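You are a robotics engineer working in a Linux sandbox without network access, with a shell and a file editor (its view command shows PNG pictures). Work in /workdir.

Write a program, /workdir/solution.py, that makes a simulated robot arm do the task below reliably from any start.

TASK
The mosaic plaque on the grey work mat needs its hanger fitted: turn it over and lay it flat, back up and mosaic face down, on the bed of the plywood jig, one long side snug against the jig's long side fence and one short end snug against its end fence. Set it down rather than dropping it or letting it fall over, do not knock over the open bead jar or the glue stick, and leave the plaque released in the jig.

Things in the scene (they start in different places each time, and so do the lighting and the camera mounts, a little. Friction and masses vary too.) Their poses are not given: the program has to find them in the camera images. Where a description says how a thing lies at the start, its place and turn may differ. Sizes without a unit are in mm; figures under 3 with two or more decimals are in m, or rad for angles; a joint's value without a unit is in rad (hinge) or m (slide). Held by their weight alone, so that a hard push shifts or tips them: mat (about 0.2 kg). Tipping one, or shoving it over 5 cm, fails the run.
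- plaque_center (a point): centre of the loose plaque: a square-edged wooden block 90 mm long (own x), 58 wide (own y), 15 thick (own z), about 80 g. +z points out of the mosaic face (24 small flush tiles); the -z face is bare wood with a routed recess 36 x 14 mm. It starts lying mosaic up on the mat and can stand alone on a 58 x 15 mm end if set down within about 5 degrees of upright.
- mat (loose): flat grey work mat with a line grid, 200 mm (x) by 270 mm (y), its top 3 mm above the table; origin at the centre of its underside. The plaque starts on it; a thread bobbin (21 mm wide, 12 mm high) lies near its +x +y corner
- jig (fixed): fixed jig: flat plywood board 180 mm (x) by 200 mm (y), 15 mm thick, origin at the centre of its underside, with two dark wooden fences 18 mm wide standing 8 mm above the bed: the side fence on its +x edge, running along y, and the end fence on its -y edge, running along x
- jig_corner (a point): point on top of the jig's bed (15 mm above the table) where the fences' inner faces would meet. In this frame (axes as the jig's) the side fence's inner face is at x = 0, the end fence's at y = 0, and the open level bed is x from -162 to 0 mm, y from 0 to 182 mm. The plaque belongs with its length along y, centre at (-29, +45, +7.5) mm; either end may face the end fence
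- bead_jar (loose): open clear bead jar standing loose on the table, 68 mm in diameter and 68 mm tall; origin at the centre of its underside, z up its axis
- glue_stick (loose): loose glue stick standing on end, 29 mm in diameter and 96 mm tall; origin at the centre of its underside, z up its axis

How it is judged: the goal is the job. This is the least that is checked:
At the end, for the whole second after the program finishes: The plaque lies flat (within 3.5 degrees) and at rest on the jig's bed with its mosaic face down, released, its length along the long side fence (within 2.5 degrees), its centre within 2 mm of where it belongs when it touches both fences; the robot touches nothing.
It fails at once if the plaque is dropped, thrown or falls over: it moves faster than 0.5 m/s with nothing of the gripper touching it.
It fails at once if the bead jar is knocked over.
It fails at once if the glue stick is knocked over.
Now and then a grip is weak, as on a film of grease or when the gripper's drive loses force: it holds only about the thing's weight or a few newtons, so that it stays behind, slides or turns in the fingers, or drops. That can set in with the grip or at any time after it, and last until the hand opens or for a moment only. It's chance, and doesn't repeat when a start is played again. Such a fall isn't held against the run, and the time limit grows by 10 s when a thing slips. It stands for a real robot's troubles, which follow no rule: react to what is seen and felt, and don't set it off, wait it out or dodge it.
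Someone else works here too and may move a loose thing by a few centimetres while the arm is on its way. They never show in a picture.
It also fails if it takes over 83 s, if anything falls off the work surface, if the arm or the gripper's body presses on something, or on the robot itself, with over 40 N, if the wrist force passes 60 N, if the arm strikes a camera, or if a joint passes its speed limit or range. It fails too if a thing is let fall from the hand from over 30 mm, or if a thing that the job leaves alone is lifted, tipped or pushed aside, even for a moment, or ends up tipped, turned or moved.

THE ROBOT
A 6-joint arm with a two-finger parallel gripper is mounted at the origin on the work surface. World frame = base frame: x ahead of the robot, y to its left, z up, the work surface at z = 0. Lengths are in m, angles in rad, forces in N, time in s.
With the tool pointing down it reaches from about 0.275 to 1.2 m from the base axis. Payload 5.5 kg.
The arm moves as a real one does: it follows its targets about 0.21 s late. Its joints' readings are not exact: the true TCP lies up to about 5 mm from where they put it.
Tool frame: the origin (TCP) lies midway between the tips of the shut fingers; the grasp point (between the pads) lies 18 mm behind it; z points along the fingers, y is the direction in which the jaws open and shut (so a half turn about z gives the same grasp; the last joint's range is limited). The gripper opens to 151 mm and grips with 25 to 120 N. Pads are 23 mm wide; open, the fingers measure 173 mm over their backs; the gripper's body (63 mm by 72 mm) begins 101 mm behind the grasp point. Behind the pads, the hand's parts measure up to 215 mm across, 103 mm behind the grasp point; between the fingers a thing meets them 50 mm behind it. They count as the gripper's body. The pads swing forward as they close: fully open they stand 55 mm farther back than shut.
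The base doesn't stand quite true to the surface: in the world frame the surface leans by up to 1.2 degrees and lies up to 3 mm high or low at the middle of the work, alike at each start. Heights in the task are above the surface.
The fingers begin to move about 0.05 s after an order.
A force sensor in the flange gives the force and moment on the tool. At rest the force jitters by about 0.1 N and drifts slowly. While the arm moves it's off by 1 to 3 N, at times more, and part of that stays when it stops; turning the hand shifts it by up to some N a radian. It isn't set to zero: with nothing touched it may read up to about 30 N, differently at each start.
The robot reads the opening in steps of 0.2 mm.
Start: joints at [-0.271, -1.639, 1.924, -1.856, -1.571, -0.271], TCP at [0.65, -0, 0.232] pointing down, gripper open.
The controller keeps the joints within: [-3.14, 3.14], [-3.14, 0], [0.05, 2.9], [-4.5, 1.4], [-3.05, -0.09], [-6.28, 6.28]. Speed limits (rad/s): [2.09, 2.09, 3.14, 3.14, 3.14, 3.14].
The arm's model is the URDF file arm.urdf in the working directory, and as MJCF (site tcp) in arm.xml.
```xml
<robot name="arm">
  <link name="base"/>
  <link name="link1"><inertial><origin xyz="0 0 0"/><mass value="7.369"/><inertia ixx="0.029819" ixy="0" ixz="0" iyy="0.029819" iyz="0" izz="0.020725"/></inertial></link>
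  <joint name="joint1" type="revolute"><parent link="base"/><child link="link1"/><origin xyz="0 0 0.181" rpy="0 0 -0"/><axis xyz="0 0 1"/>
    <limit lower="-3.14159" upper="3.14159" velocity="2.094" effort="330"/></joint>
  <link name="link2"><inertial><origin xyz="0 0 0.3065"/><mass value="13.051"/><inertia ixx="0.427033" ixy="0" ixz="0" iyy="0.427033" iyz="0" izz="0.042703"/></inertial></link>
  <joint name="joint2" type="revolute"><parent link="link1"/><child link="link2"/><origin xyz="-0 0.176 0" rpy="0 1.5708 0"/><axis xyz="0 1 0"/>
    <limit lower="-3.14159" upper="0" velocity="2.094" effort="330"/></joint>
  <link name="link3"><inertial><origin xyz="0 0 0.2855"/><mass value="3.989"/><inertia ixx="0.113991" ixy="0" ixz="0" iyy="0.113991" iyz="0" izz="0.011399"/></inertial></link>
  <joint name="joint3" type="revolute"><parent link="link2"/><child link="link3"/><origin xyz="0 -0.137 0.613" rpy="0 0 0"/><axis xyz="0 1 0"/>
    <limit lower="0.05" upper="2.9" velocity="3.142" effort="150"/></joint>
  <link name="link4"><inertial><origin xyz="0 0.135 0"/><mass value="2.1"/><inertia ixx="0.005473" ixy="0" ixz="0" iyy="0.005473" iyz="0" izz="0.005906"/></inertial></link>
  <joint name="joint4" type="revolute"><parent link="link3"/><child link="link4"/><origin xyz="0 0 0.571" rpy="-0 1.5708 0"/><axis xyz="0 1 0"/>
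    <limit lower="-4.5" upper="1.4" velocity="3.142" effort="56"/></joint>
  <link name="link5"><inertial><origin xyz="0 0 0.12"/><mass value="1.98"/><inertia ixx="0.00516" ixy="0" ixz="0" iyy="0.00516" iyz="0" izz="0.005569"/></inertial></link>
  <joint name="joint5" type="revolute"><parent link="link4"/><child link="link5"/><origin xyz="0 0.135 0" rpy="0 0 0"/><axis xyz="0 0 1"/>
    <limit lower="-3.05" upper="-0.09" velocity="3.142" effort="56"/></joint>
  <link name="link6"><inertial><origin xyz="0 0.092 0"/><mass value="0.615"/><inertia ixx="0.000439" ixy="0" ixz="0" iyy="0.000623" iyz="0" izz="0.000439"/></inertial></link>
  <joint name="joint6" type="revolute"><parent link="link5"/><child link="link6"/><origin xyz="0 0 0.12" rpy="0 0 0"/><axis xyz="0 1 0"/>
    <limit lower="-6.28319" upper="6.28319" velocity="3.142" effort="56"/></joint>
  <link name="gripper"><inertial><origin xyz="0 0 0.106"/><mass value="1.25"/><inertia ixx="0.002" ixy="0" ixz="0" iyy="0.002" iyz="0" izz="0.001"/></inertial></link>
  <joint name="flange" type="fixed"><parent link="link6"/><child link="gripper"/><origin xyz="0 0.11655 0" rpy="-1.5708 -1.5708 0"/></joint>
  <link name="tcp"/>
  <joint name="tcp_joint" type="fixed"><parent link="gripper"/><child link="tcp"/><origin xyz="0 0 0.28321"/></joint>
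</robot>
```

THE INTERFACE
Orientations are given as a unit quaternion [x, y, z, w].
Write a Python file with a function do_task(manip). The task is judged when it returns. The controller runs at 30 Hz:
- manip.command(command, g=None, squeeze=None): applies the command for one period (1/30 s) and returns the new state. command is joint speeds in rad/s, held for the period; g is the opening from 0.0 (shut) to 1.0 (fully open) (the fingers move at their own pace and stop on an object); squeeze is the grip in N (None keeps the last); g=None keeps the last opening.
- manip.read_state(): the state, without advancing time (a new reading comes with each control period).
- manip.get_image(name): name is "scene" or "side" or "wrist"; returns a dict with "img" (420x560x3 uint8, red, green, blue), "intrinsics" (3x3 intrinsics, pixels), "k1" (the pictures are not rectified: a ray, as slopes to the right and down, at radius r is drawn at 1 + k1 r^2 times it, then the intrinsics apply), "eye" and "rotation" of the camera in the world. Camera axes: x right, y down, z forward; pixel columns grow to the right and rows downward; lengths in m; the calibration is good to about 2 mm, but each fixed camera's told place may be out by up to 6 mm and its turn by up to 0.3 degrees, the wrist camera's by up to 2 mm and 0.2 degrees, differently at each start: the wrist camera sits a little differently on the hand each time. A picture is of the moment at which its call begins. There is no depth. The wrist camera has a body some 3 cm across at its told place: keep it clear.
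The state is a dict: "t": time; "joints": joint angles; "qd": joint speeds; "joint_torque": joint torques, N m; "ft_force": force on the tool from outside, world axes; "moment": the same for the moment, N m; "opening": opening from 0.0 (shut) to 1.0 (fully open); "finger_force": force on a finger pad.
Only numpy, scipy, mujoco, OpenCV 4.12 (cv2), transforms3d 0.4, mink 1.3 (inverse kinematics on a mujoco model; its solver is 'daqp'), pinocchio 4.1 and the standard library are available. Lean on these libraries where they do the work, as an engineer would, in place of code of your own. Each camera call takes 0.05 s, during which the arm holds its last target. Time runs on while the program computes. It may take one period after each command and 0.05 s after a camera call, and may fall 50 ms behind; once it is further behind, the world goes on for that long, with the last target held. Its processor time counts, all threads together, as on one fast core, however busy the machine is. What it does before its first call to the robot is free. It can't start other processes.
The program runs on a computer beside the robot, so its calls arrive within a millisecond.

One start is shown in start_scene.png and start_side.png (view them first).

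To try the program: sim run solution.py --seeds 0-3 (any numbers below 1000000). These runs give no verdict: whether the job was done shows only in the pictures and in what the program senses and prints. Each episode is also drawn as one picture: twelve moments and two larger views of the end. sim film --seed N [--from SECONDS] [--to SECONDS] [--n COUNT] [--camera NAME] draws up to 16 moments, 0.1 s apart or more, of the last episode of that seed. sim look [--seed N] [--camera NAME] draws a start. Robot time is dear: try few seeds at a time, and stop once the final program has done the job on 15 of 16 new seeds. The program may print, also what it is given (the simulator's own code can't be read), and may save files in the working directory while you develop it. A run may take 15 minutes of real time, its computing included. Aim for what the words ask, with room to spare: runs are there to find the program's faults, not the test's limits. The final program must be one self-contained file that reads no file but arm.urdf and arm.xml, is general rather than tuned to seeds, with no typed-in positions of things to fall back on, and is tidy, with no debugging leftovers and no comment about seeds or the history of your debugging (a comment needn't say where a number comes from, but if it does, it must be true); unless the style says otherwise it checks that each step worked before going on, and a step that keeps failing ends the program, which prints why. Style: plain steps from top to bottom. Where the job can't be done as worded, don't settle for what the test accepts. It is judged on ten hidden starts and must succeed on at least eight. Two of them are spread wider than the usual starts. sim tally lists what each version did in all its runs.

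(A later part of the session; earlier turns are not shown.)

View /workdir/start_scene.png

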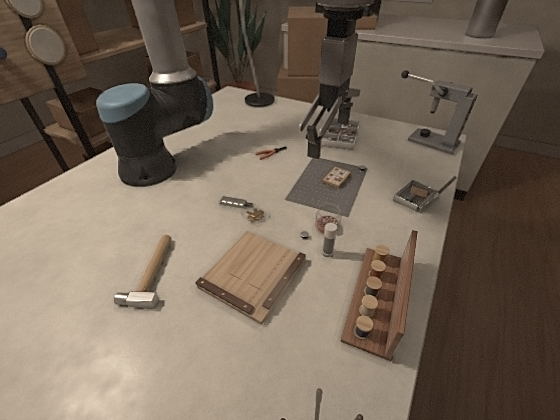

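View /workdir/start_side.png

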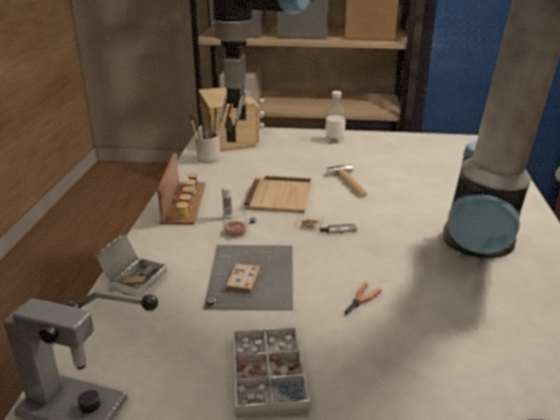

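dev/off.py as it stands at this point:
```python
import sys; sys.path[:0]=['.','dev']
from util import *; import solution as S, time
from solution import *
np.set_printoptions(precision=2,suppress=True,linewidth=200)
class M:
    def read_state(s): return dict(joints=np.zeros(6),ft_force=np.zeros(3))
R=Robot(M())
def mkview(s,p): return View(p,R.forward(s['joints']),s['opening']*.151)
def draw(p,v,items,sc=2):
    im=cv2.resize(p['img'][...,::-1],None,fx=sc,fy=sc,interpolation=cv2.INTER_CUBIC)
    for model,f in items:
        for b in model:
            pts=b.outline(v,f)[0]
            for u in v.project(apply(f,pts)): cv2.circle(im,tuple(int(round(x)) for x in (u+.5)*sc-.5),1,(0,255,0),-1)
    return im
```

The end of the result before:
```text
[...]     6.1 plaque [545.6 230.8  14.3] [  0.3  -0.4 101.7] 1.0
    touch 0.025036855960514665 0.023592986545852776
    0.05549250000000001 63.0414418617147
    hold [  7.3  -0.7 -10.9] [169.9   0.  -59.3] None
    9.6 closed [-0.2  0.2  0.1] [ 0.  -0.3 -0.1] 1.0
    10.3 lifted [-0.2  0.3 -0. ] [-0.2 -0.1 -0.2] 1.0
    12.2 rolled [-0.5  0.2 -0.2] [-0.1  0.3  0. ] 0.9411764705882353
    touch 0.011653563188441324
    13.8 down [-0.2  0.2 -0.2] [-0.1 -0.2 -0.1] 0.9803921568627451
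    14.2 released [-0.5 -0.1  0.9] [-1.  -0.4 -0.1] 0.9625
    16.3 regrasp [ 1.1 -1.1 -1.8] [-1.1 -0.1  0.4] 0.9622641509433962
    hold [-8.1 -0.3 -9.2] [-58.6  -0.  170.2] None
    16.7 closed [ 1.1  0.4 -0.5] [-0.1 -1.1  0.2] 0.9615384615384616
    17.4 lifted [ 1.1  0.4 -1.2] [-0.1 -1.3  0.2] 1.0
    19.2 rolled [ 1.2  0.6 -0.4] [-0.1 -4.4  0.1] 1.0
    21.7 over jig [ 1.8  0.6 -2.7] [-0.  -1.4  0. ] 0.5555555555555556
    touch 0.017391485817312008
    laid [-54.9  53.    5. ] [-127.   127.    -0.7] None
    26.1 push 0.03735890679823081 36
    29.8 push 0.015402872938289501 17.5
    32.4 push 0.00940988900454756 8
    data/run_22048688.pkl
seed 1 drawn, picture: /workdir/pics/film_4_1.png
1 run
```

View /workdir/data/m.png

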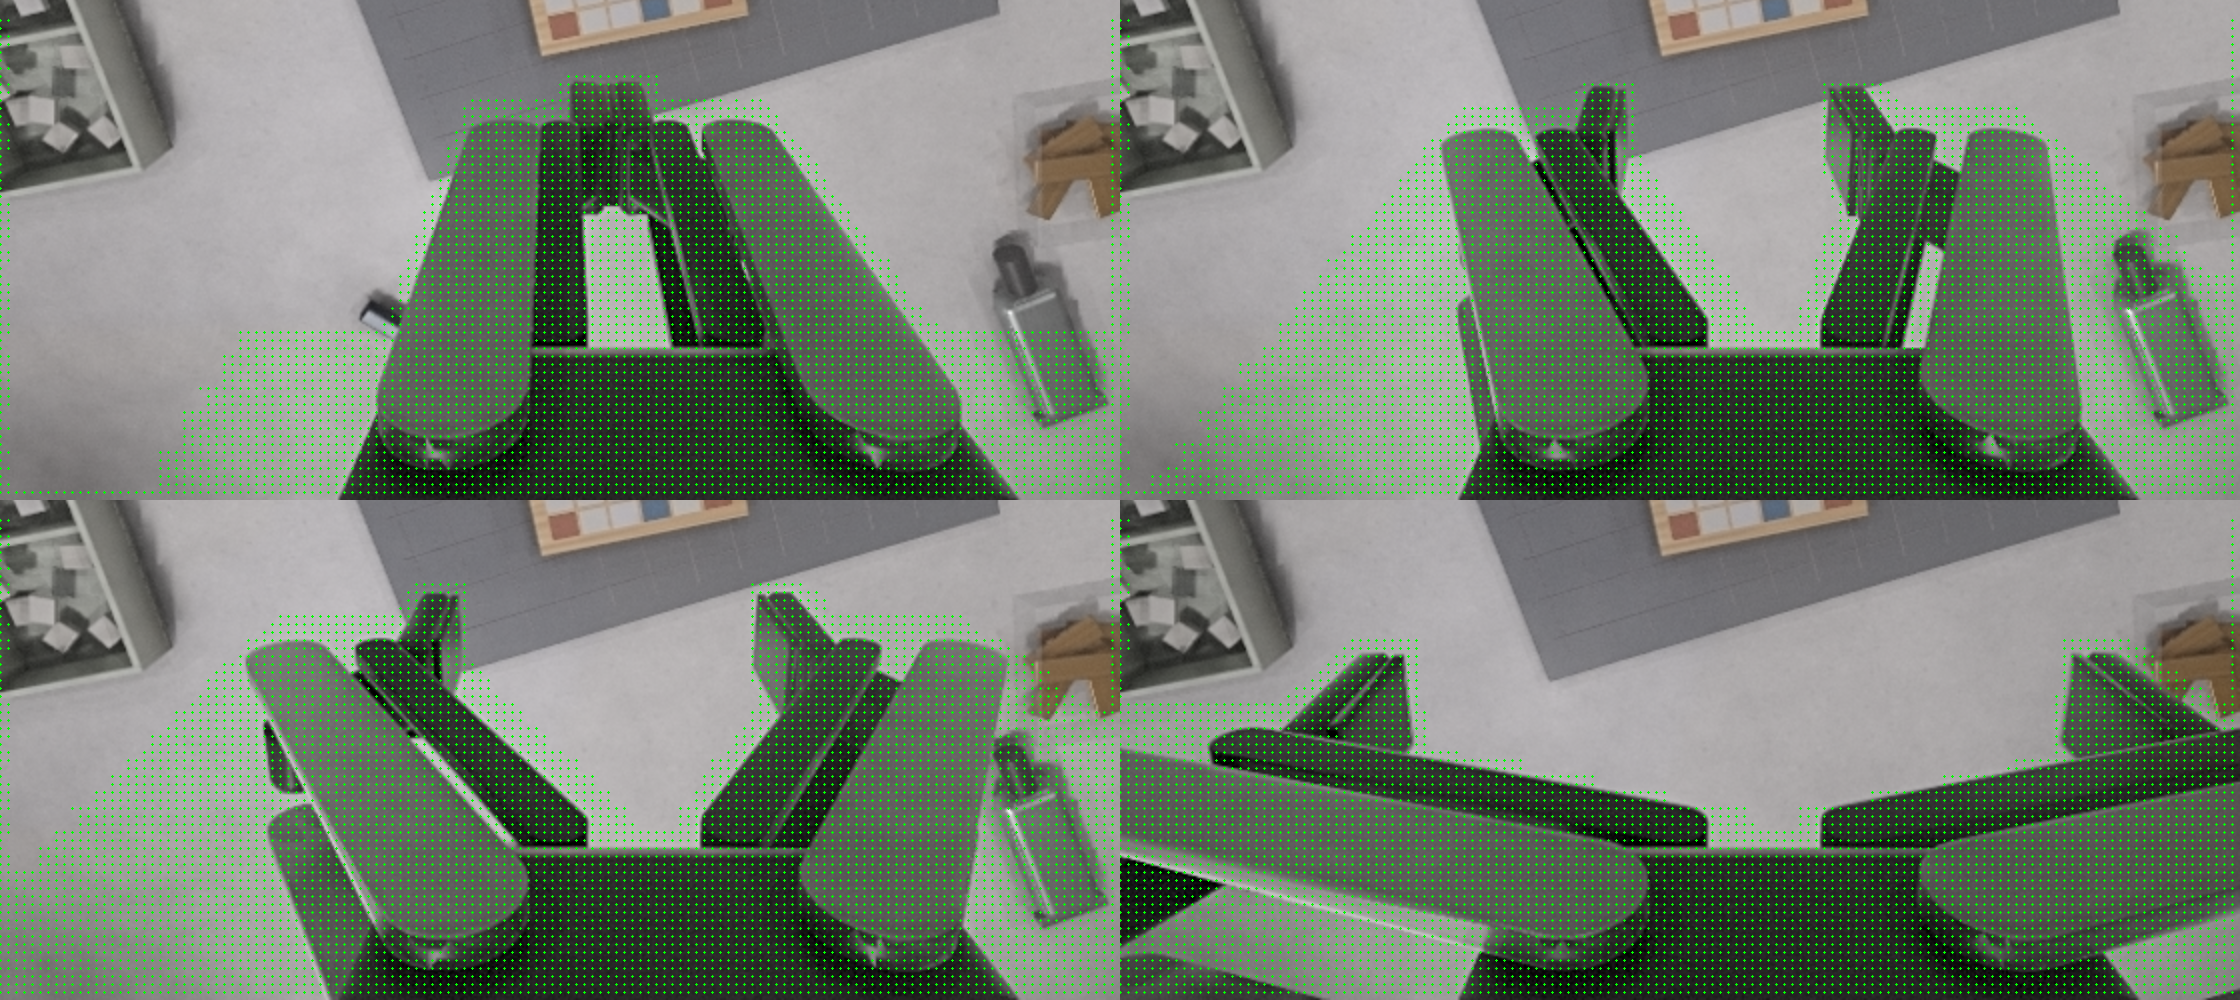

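```bash
cd /workdir; python3 - <<'E'
import sys; sys.path[:0]=['dev']
from off import *
log,pics=pickle.load(open('data/run_22048688.pkl','rb'))
print(len(pics))
mont([cv2.resize(p['img'][40:330,140:470,::-1],None,fx=1.6,fy=1.6,interpolation=cv2.INTER_CUBIC) for n,s,p in pics[1:]],4,'data/m.png')
E
```

View /workdir/data/m.png

View /workdir/pics/film_4_1.png

```text
17
```

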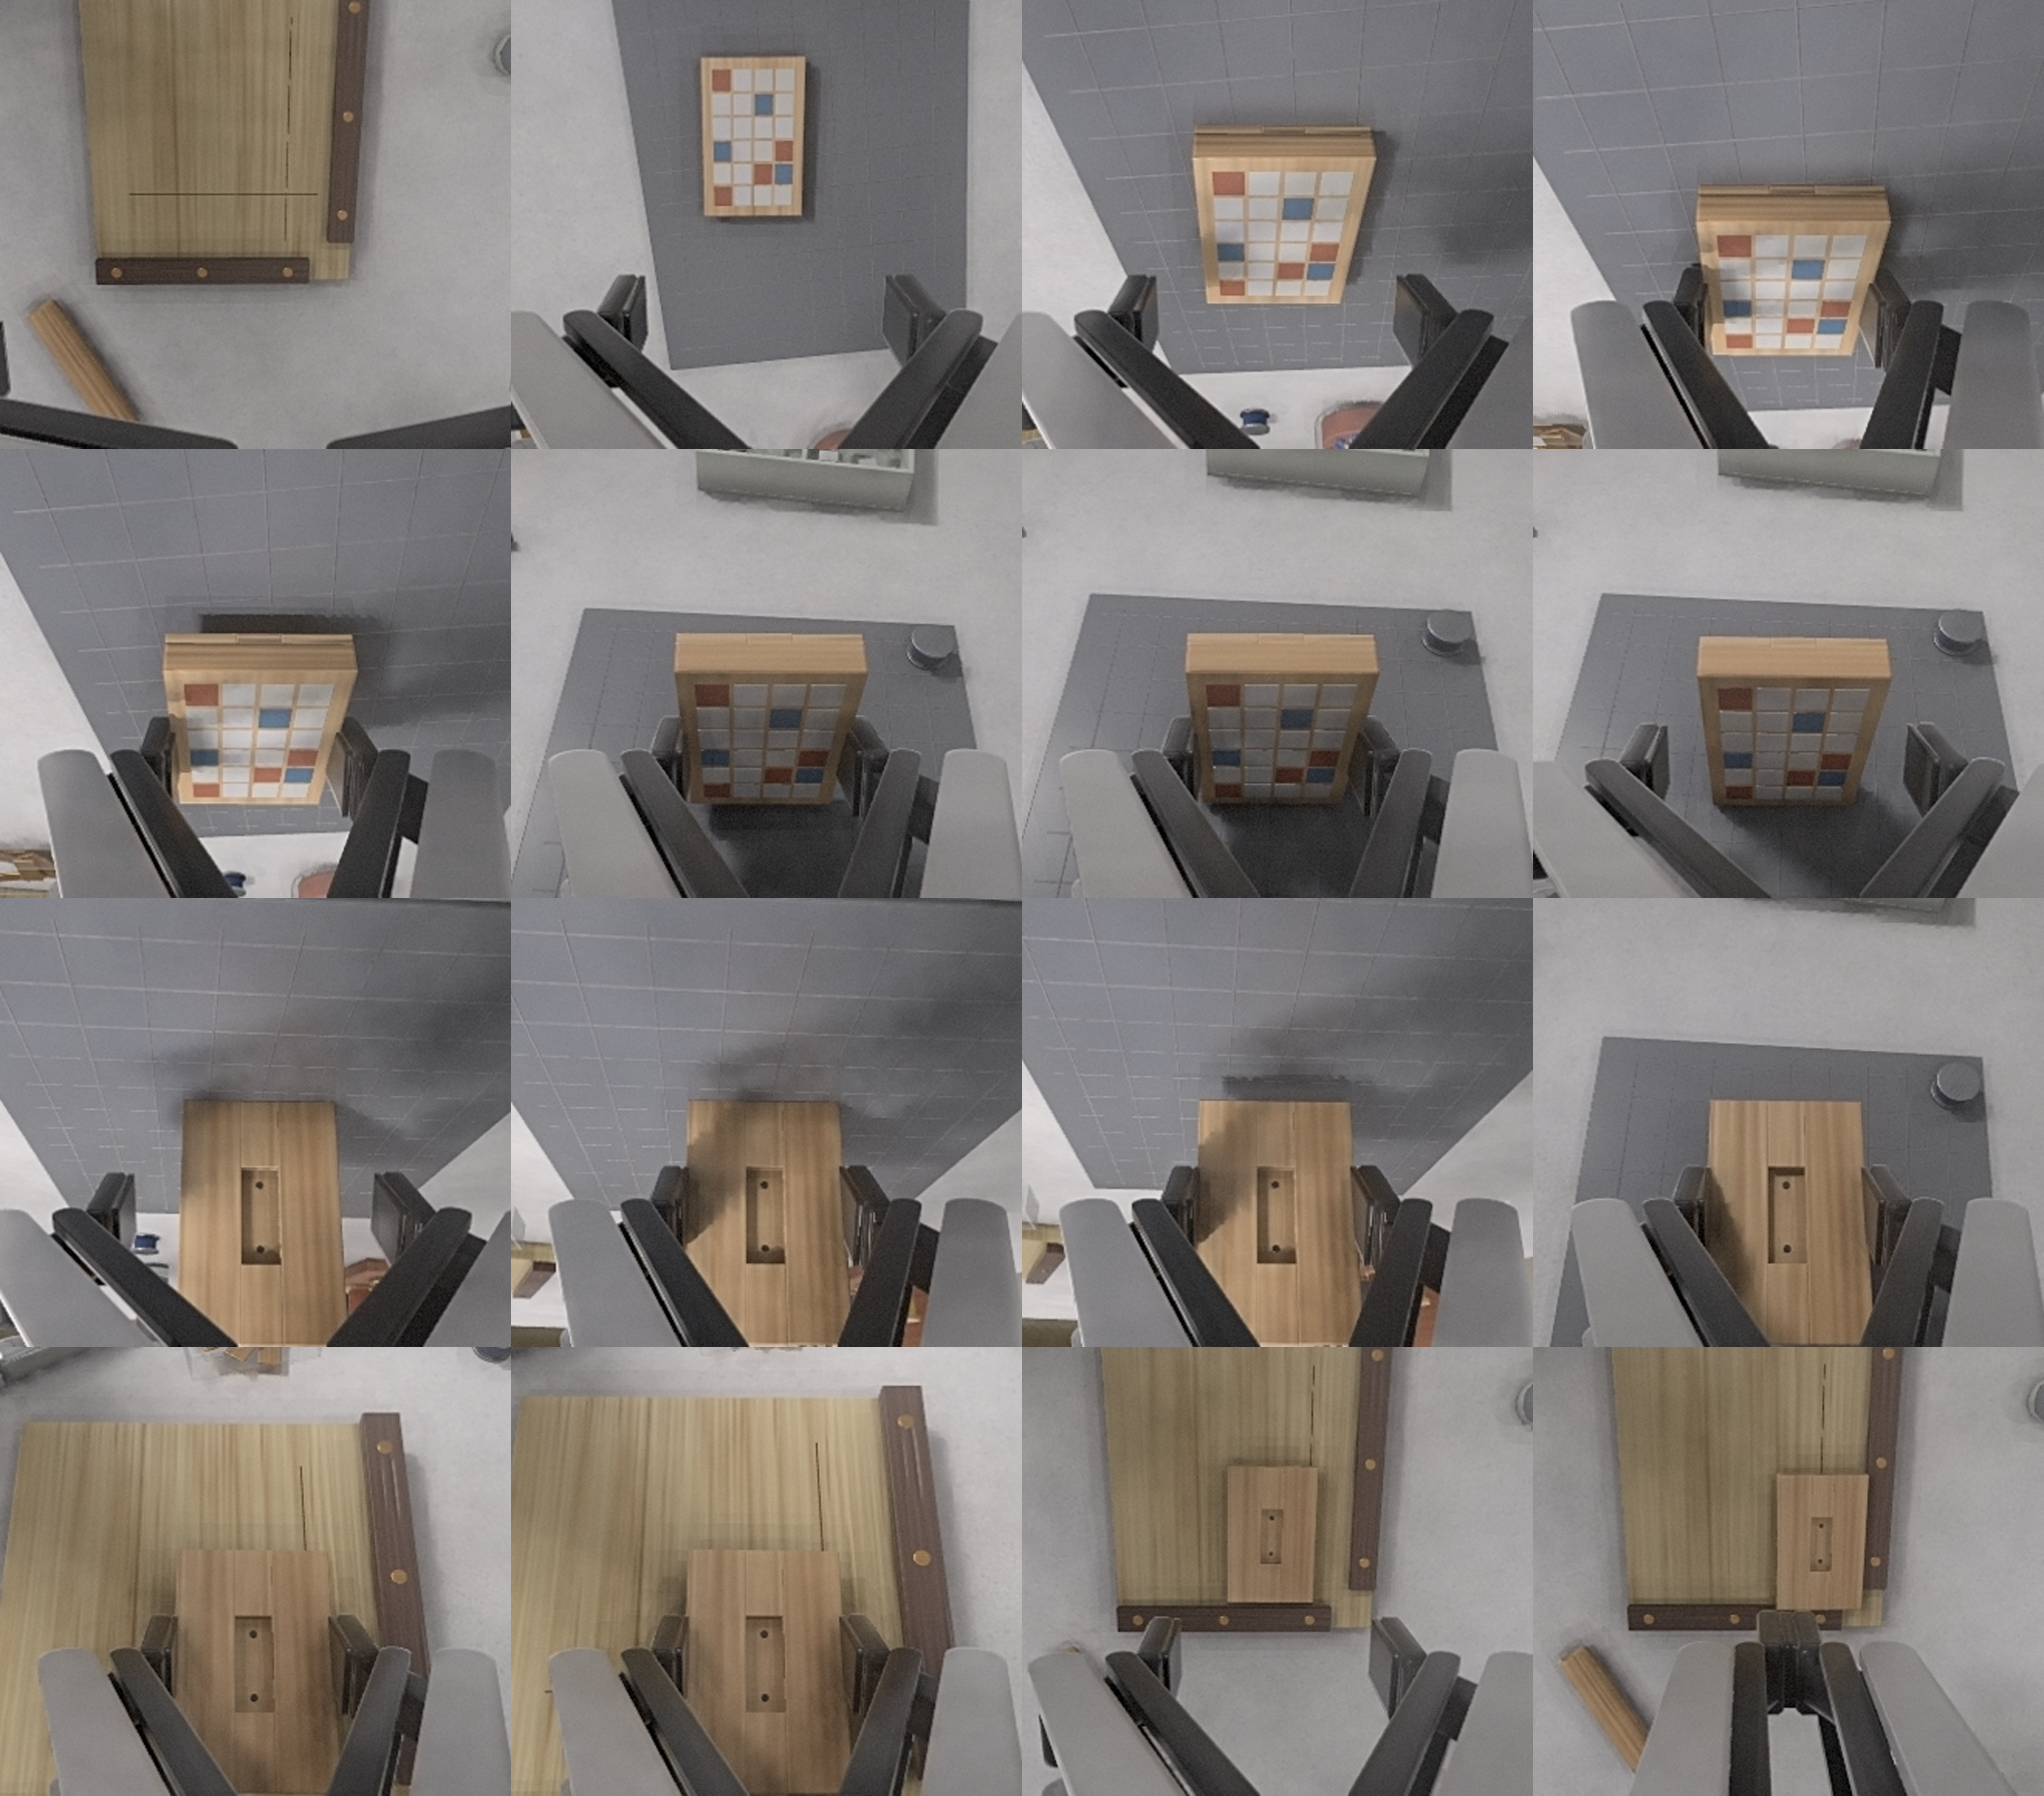

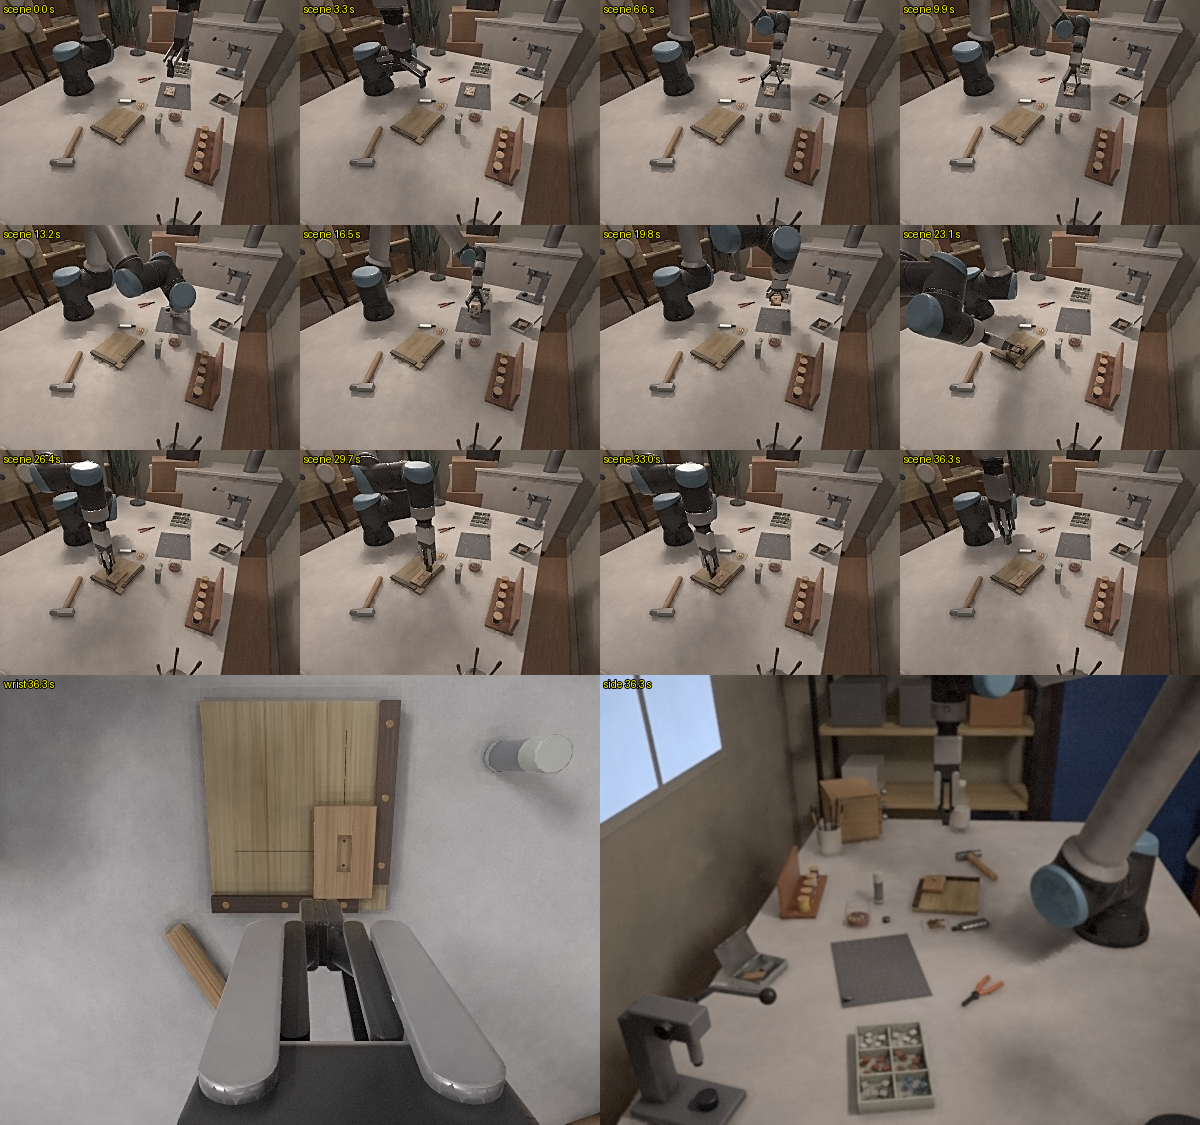

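```bash
cd /workdir; python3 - <<'E'
import sys; sys.path[:0]=['dev']
from off import *
log,pics=pickle.load(open('data/run_22048688.pkl','rb'))
mont([cv2.resize(pics[i][2]['img'][y:y+200,220:400,::-1],None,fx=4,fy=4,interpolation=cv2.INTER_CUBIC) for i,y in ((9,150),(12,150),(13,150),(15,60),(16,60),(7,110))],3,'data/m.png')
# force trace around contacts
t=np.array([s['t'] for c,g,s in log]);F=np.array([s['ft_force'] for c,g,s in log])
for a,b in ((7.2,9.7),(12.6,14.2),(25.4,26.3)):
  for c,g,s in log:
    if a<s['t']<b: print(round(s['t'],2),R.forward(s['joints'])[:3,3]*1e3,s['ft_force'],round(s['opening']*151,1),round(s['finger_force'],1))
E
```

View /workdir/data/m.png

```text
7.21 [548.12 218.64  19.3 ] [-0.05  5.73 -4.74] 86.0 0.0
7.24 [548.11 218.64  18.19] [ 0.36  5.84 -5.23] 86.0 0.0
7.28 [548.11 218.63  17.08] [ 0.64  5.5  -4.96] 86.0 0.0
7.31 [548.1  218.63  16.  ] [-0.09  6.1  -4.09] 86.0 0.0
7.34 [548.09 218.62  14.97] [ 0.03  6.42 -4.34] 86.0 0.0
7.38 [548.08 218.62  14.  ] [ 0.26  5.76 -4.21] 86.0 0.0
7.41 [548.07 218.62  13.11] [ 0.23  5.58 -4.16] 86.0 0.0
7.44 [548.07 218.61  12.29] [-0.35  6.34 -4.54] 86.0 0.0
7.47 [548.06 218.61  11.54] [-0.03  6.33 -4.32] 86.0 0.0
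7.51 [548.06 218.61  10.87] [-0.21  6.03 -4.21] 86.0 0.0
7.54 [548.06 218.61  10.27] [-0.29  6.38 -4.62] 86.0 0.0
7.58 [548.06 218.61   9.74] [ 0.11  6.26 -4.39] 86.0 0.0
7.61 [548.06 218.61   9.26] [ 0.21  6.67 -4.89] 86.0 0.0
7.64 [548.06 218.61   8.83] [ 0.56  6.07 -4.5 ] 86.0 0.0
7.67 [548.07 218.61   8.44] [ 0.93  5.93 -4.67] 86.0 0.0
7.71 [548.07 218.61   8.08] [ 1.1   6.47 -4.39] 86.0 0.0
7.74 [548.07 218.61   7.75] [ 1.04  6.04 -3.72] 86.0 0.0
7.78 [548.08 218.62   7.43] [ 1.15  6.31 -3.86] 86.0 0.0
7.81 [548.08 218.62   7.13] [ 1.13  6.43 -4.07] 86.0 0.0
7.84 [548.08 218.62   6.83] [ 0.67  6.75 -4.15] 86.0 0.0
7.88 [548.08 218.62   6.54] [ 1.2   6.27 -4.52] 86.0 0.0
7.91 [548.08 218.62   6.26] [ 1.05  5.96 -4.41] 86.0 0.0
7.94 [548.09 218.62   5.98] [ 1.23  5.74 -4.08] 86.0 0.0
7.97 [548.08 218.62   5.7 ] [ 1.49  5.81 -4.15] 86.0 0.0
8.01 [548.08 218.62   5.43] [ 1.09  6.04 -3.97] 86.0 0.0
8.04 [548.09 218.62   5.16] [ 0.89  5.58 -4.03] 86.0 0.0
8.07 [548.09 218.62   4.89] [ 0.82  6.36 -3.82] 86.0 0.0
8.11 [548.09 218.62   4.62] [ 1.08  6.01 -4.03] 86.0 0.0
8.14 [548.09 218.62   4.35] [ 1.2   6.37 -3.69] 86.0 0.0
8.18 [548.09 218.62   4.08] [ 1.15  6.42 -3.71] 86.0 0.0
8.21 [548.09 218.63   3.82] [ 0.92  6.62 -4.41] 86.0 0.0
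8.24 [548.09 218.62   3.55] [ 0.62  6.55 -4.23] 86.0 0.0
8.28 [548.08 218.62   3.28] [ 0.21  6.29 -4.22] 86.0 0.0
8.31 [548.08 218.62   3.02] [ 0.5   6.36 -3.87] 86.0 0.0
8.34 [548.1  218.62   2.76] [ 1.09  5.75 -3.4 ] 86.0 0.4
8.38 [548.14 218.62   2.53] [-0.08  6.06 -1.39] 86.0 1.2
8.41 [548.2  218.62   2.34] [-1.38  6.65  1.56] 86.0 2.9
8.44 [548.3  218.61   2.25] [-1.79  6.53  3.16] 86.0 3.9
8.47 [548.37 218.61   2.28] [-1.23  6.17  2.31] 86.0 3.4
8.51 [548.37 218.62   2.33] [-1.09  5.81  1.4 ] 86.0 2.8
8.54 [548.35 218.62   2.39] [-0.66  6.05 -0.09] 86.0 2.2
8.57 [548.33 218.63   2.44] [-0.23  5.67 -1.  ] 86.0 1.7
8.61 [548.31 218.63   2.48] [ 0.12  6.05 -1.47] 86.0 1.4
8.64 [548.3  218.63   2.52] [ 0.12  5.88 -1.96] 86.0 1.1
8.68 [548.28 218.64   2.55] [ 0.34  5.97 -2.31] 86.0 1.0
8.71 [548.27 218.64   2.57] [ 0.39  5.79 -2.57] 86.0 0.9
8.74 [548.26 218.64   2.6 ] [ 0.55  6.03 -2.72] 86.0 0.8
8.78 [548.24 218.63   2.65] [ 0.45  6.14 -3.46] 86.0 0.6
8.81 [548.21 218.63   2.76] [ 0.75  6.48 -3.52] 86.0 0.4
8.84 [548.15 218.61   2.96] [ 0.49  6.   -3.99] 86.0 0.1
8.88 [548.11 218.61   3.28] [ 0.05  6.15 -4.26] 86.0 0.0
8.91 [548.09 218.6    3.74] [-0.3   5.9  -4.99] 86.0 0.0
8.94 [548.09 218.6    4.33] [-0.21  6.14 -4.98] 86.0 0.0
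8.97 [548.12 218.61   5.01] [-0.3   6.43 -5.3 ] 86.0 0.0
9.01 [548.15 218.61   5.73] [ 0.31  6.3  -5.53] 86.0 0.0
9.04 [548.18 218.62   6.48] [ 0.7   6.1  -5.52] 86.0 0.0
9.07 [548.22 218.63   7.21] [ 0.57  5.75 -5.08] 86.0 0.0
9.11 [548.25 218.64   7.87] [ 0.59  5.32 -4.78] 86.0 0.0
9.14 [548.29 218.65   8.43] [ 0.74  5.98 -4.27] 86.0 0.0
9.18 [548.31 218.66   8.86] [ 1.05  5.65 -4.37] 86.0 0.0
9.21 [548.32 218.67   9.16] [ 0.61  5.84 -4.01] 86.0 0.0
9.24 [548.34 218.67   9.35] [ 0.71  6.21 -4.5 ] 86.0 0.0
9.28 [548.35 218.68   9.47] [ 0.59  6.26 -4.86] 86.0 0.0
9.31 [548.33 218.66   9.53] [ 0.63  6.57 -4.7 ] 86.0 0.0
9.34 [548.31 218.65   9.57] [ 0.4   6.18 -4.7 ] 86.0 0.0
9.38 [548.3  218.65   9.59] [ 0.48  5.67 -4.61] 84.6 0.0
9.41 [548.3  218.64   9.61] [ 0.69  6.36 -4.57] 79.7 0.0
9.44 [548.29 218.64   9.62] [ 0.4   6.15 -4.95] 74.4 0.0
9.47 [548.29 218.64   9.63] [ 0.73  6.06 -4.66] 69.1 0.0
9.51 [548.29 218.64   9.63] [ 0.56  6.11 -4.91] 63.6 0.0
9.54 [548.29 218.63   9.64] [ 3.58  5.62 -2.92] 58.3 0.0
9.57 [548.71 218.61  10.11] [1.13 8.18 2.25] 55.5 62.5
9.61 [548.79 218.69  10.16] [0.8  6.04 2.07] 55.5 63.0
9.64 [548.79 218.68  10.16] [0.98 6.35 2.28] 55.5 63.0
12.62 [568.69 249.69  45.34] [ 1.75  1.3  -0.7 ] 55.3 63.4
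12.66 [568.69 249.7   44.88] [ 1.21  1.19 -0.35] 55.3 63.4
12.69 [568.68 249.7   44.46] [ 1.29  1.45 -0.14] 55.3 63.4
12.72 [568.68 249.7   44.07] [ 1.29  0.82 -0.61] 55.3 63.4
12.76 [568.68 249.7   43.7 ] [ 0.94  1.2  -0.3 ] 55.3 63.4
12.79 [568.68 249.7   43.36] [ 1.03  1.02 -0.81] 55.3 63.4
12.82 [568.69 249.7   43.04] [ 1.35  1.2  -0.86] 55.3 63.4
12.86 [568.69 249.7   42.73] [ 1.4   1.06 -1.  ] 55.3 63.4
12.89 [568.69 249.69  42.44] [ 2.06  0.87 -1.31] 55.3 63.4
12.93 [568.69 249.7   42.15] [ 2.07  0.74 -0.97] 55.3 63.4
12.96 [568.7  249.69  41.86] [ 2.1   1.03 -0.95] 55.3 63.4
12.99 [568.69 249.7   41.58] [ 2.31  0.41 -1.01] 55.3 63.4
13.03 [568.69 249.7   41.31] [ 1.56  0.62 -0.73] 55.3 63.4
13.06 [568.7  249.69  41.03] [ 1.66  0.54 -0.99] 55.3 63.4
13.09 [568.69 249.7   40.76] [ 2.16  1.21 -1.34] 55.3 63.4
13.12 [568.7  249.69  40.49] [ 2.15  0.91 -0.84] 55.3 63.4
13.16 [568.7  249.7   40.22] [ 1.35  0.35 -1.06] 55.3 63.4
13.19 [568.7  249.7   39.95] [ 1.43  0.5  -1.26] 55.3 63.4
13.22 [568.69 249.7   39.68] [ 1.77  0.49 -1.11] 55.3 63.4
13.26 [568.7  249.7   39.41] [ 1.92  1.07 -1.14] 55.3 63.4
13.29 [568.7  249.7   39.14] [ 1.97  1.08 -0.89] 55.3 63.4
13.32 [568.7  249.7   38.88] [ 2.32  1.09 -1.23] 55.3 63.4
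13.36 [568.7  249.7   38.61] [ 2.2   0.64 -0.79] 55.3 63.4
13.39 [568.7  249.7   38.34] [ 2.02  0.91 -1.  ] 55.3 63.4
13.43 [568.7  249.69  38.08] [ 2.35  0.54 -1.2 ] 55.3 63.4
13.46 [568.7  249.69  37.81] [ 2.37  0.85 -0.61] 55.3 63.4
13.49 [568.72 249.71  37.59] [ 1.38 -0.77  6.77] 55.3 63.9
13.53 [568.82 249.75  37.49] [ 0.92 -0.96 11.42] 55.3 64.1
13.56 [568.89 249.79  37.46] [ 0.43 -1.22 14.43] 55.3 64.3
13.59 [568.92 249.8   37.48] [ 0.63 -1.08 12.53] 55.3 64.2
13.62 [568.92 249.79  37.51] [ 1.1  -0.15 10.01] 55.3 64.1
13.66 [568.9  249.78  37.54] [1.13 0.38 7.91] 55.3 63.9
13.69 [568.89 249.78  37.57] [1.61 0.86 6.17] 55.3 63.8
13.72 [568.88 249.77  37.59] [1.73 1.3  4.63] 55.3 63.7
13.76 [568.86 249.77  37.61] [1.88 1.48 3.91] 55.3 63.6
13.79 [568.85 249.77  37.63] [2.5  1.86 2.58] 55.3 63.6
13.88 [568.83 249.77  37.65] [2.64 1.42 2.  ] 55.3 63.5
13.91 [568.82 249.75  37.63] [ 2.5   1.15 -0.67] 56.9 29.0
13.94 [568.75 249.71  37.58] [ 2.35  0.99 -0.76] 61.8 0.0
13.97 [568.73 249.71  37.57] [ 2.74  0.74 -0.38] 67.1 0.0
14.01 [568.73 249.71  37.57] [ 2.39  1.05 -0.6 ] 72.4 0.0
14.04 [568.73 249.7   37.57] [ 2.41  0.97 -0.25] 77.6 0.0
14.07 [568.73 249.71  37.58] [ 2.39  1.31 -0.29] 83.1 0.0
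14.11 [568.73 249.7   37.58] [ 2.29  0.97 -0.37] 85.8 0.0
14.14 [568.73 249.7   37.58] [ 1.96  1.11 -0.56] 86.0 0.0
14.18 [568.73 249.7   37.59] [ 2.3   1.2  -0.58] 86.0 0.0
25.41 [ 435.26 -189.25  200.45] [2.91 2.69 1.39] 37.0 0.0
25.44 [ 433.94 -189.18  194.81] [2.38 2.91 1.38] 31.7 0.0
25.48 [ 432.18 -189.03  187.47] [2.87 3.3  1.24] 26.2 0.0
25.51 [ 429.99 -188.8   178.4 ] [ 3.27  3.52 -0.72] 20.9 0.0
25.54 [ 427.34 -188.47  167.63] [ 2.64  2.41 -1.39] 15.7 0.0
25.57 [ 424.29 -188.03  155.4 ] [2.07 3.71 1.6 ] 10.4 0.0
25.61 [ 420.94 -187.46  141.89] [2.93 3.16 0.02] 4.9 0.0
25.64 [ 417.4  -186.78  127.47] [ 2.37  2.77 -0.87] 0.6 0.0
25.68 [ 413.8  -185.96  112.65] [ 2.57  2.35 -2.74] 0.0 0.0
25.71 [ 410.27 -185.03   97.97] [ 2.75  1.12 -3.4 ] 0.0 0.0
25.74 [ 406.94 -184.03   83.91] [ 1.65  1.86 -4.74] 0.0 0.0
25.77 [ 403.87 -182.99   70.89] [ 0.36  4.69 -4.01] 0.0 0.0
25.81 [ 401.16 -181.96   59.22] [ 0.37  4.4  -4.73] -0.0 0.0
25.84 [ 398.87 -181.02   49.07] [ 2.75  3.72 -4.15] -0.0 0.0
25.88 [ 397.03 -180.2    40.54] [ 2.72  4.62 -4.12] -0.0 0.0
25.91 [ 395.62 -179.53   33.65] [ 2.03  4.44 -4.9 ] -0.0 0.0
25.94 [ 394.62 -179.03   28.37] [ 2.31  3.14 -3.66] -0.0 0.0
25.98 [ 393.96 -178.7    24.53] [ 2.02  3.54 -4.24] -0.0 0.0
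26.01 [ 393.62 -178.58   21.99] [ 1.78  3.15 -2.89] -0.0 0.0
26.04 [ 393.39 -178.5    20.3 ] [ 2.25  2.67 -2.65] -0.0 0.0
26.07 [ 393.27 -178.46   19.25] [ 2.54  2.64 -2.39] 0.0 0.0
26.11 [ 393.24 -178.49   18.65] [ 2.03  2.72 -2.5 ] -0.0 0.0
26.14 [ 393.22 -178.51   18.24] [ 1.47  2.5  -2.67] 0.0 0.0
26.18 [ 393.21 -178.54   17.97] [ 1.5   3.35 -2.38] 0.0 0.0
26.21 [ 393.25 -178.53   17.78] [ 1.88  3.66 -2.32] -0.0 0.0
26.24 [ 393.41 -178.52   17.65] [ 1.8   3.35 -2.39] -0.0 0.0
26.27 [ 393.72 -178.55   17.56] [ 1.98  3.1  -2.01] 0.0 0.0
```

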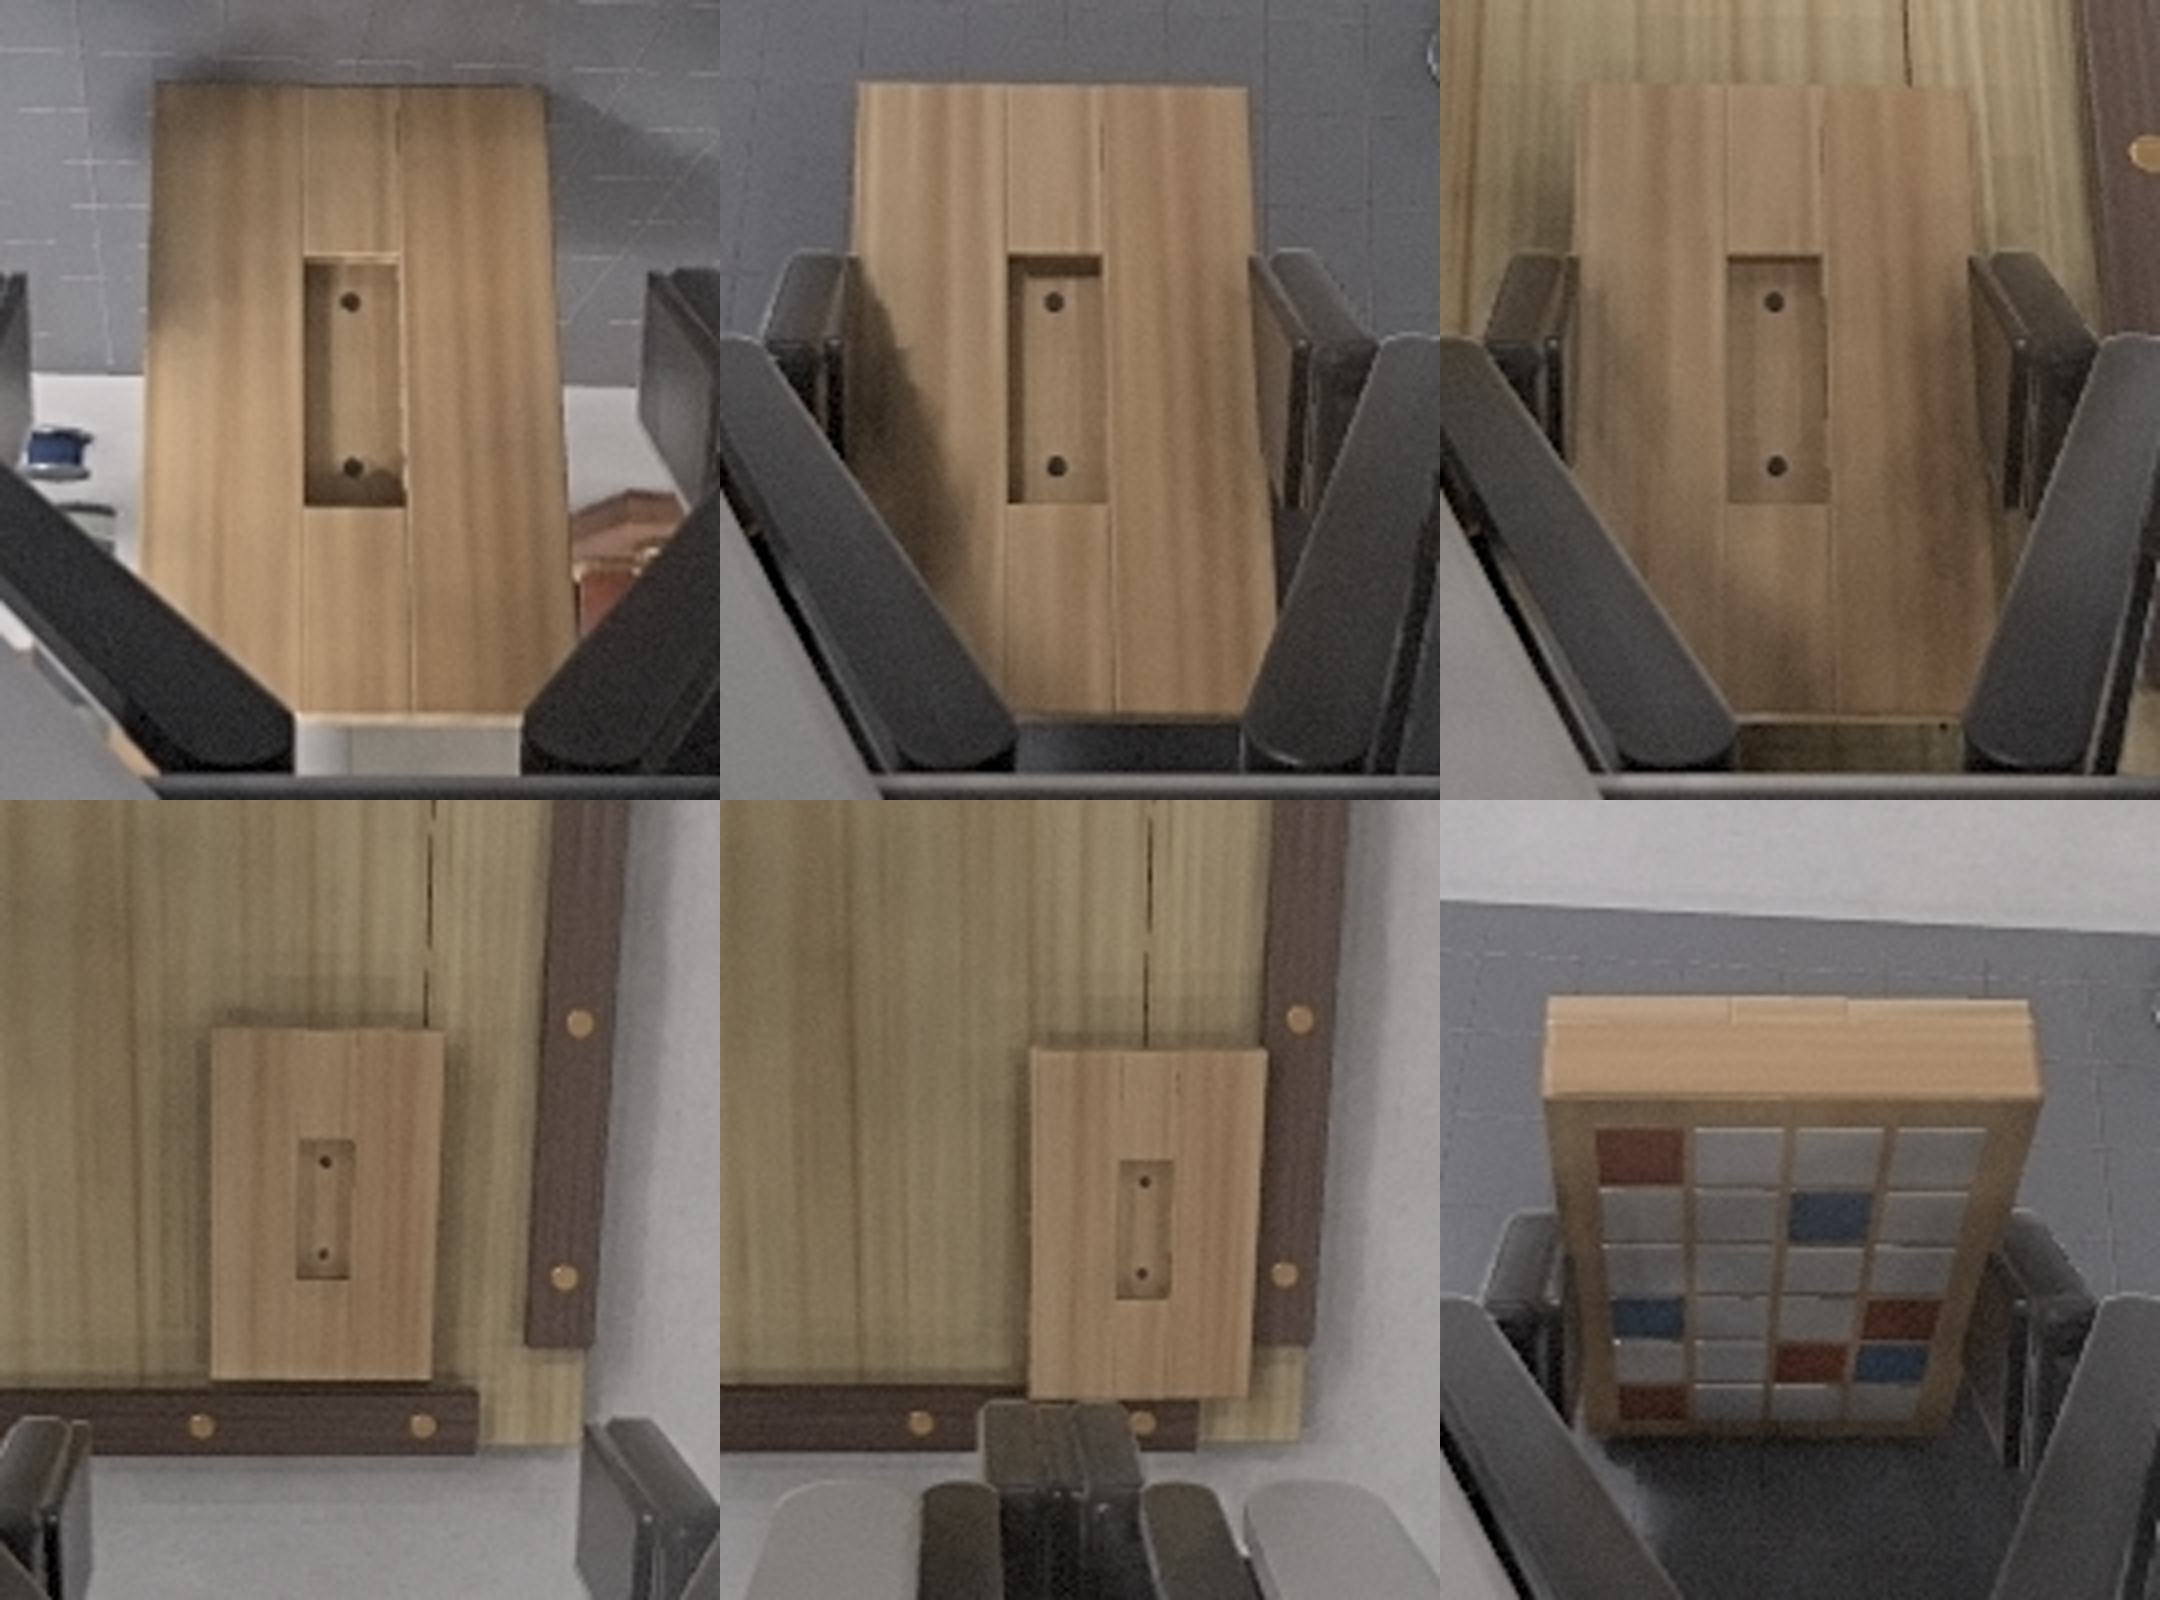

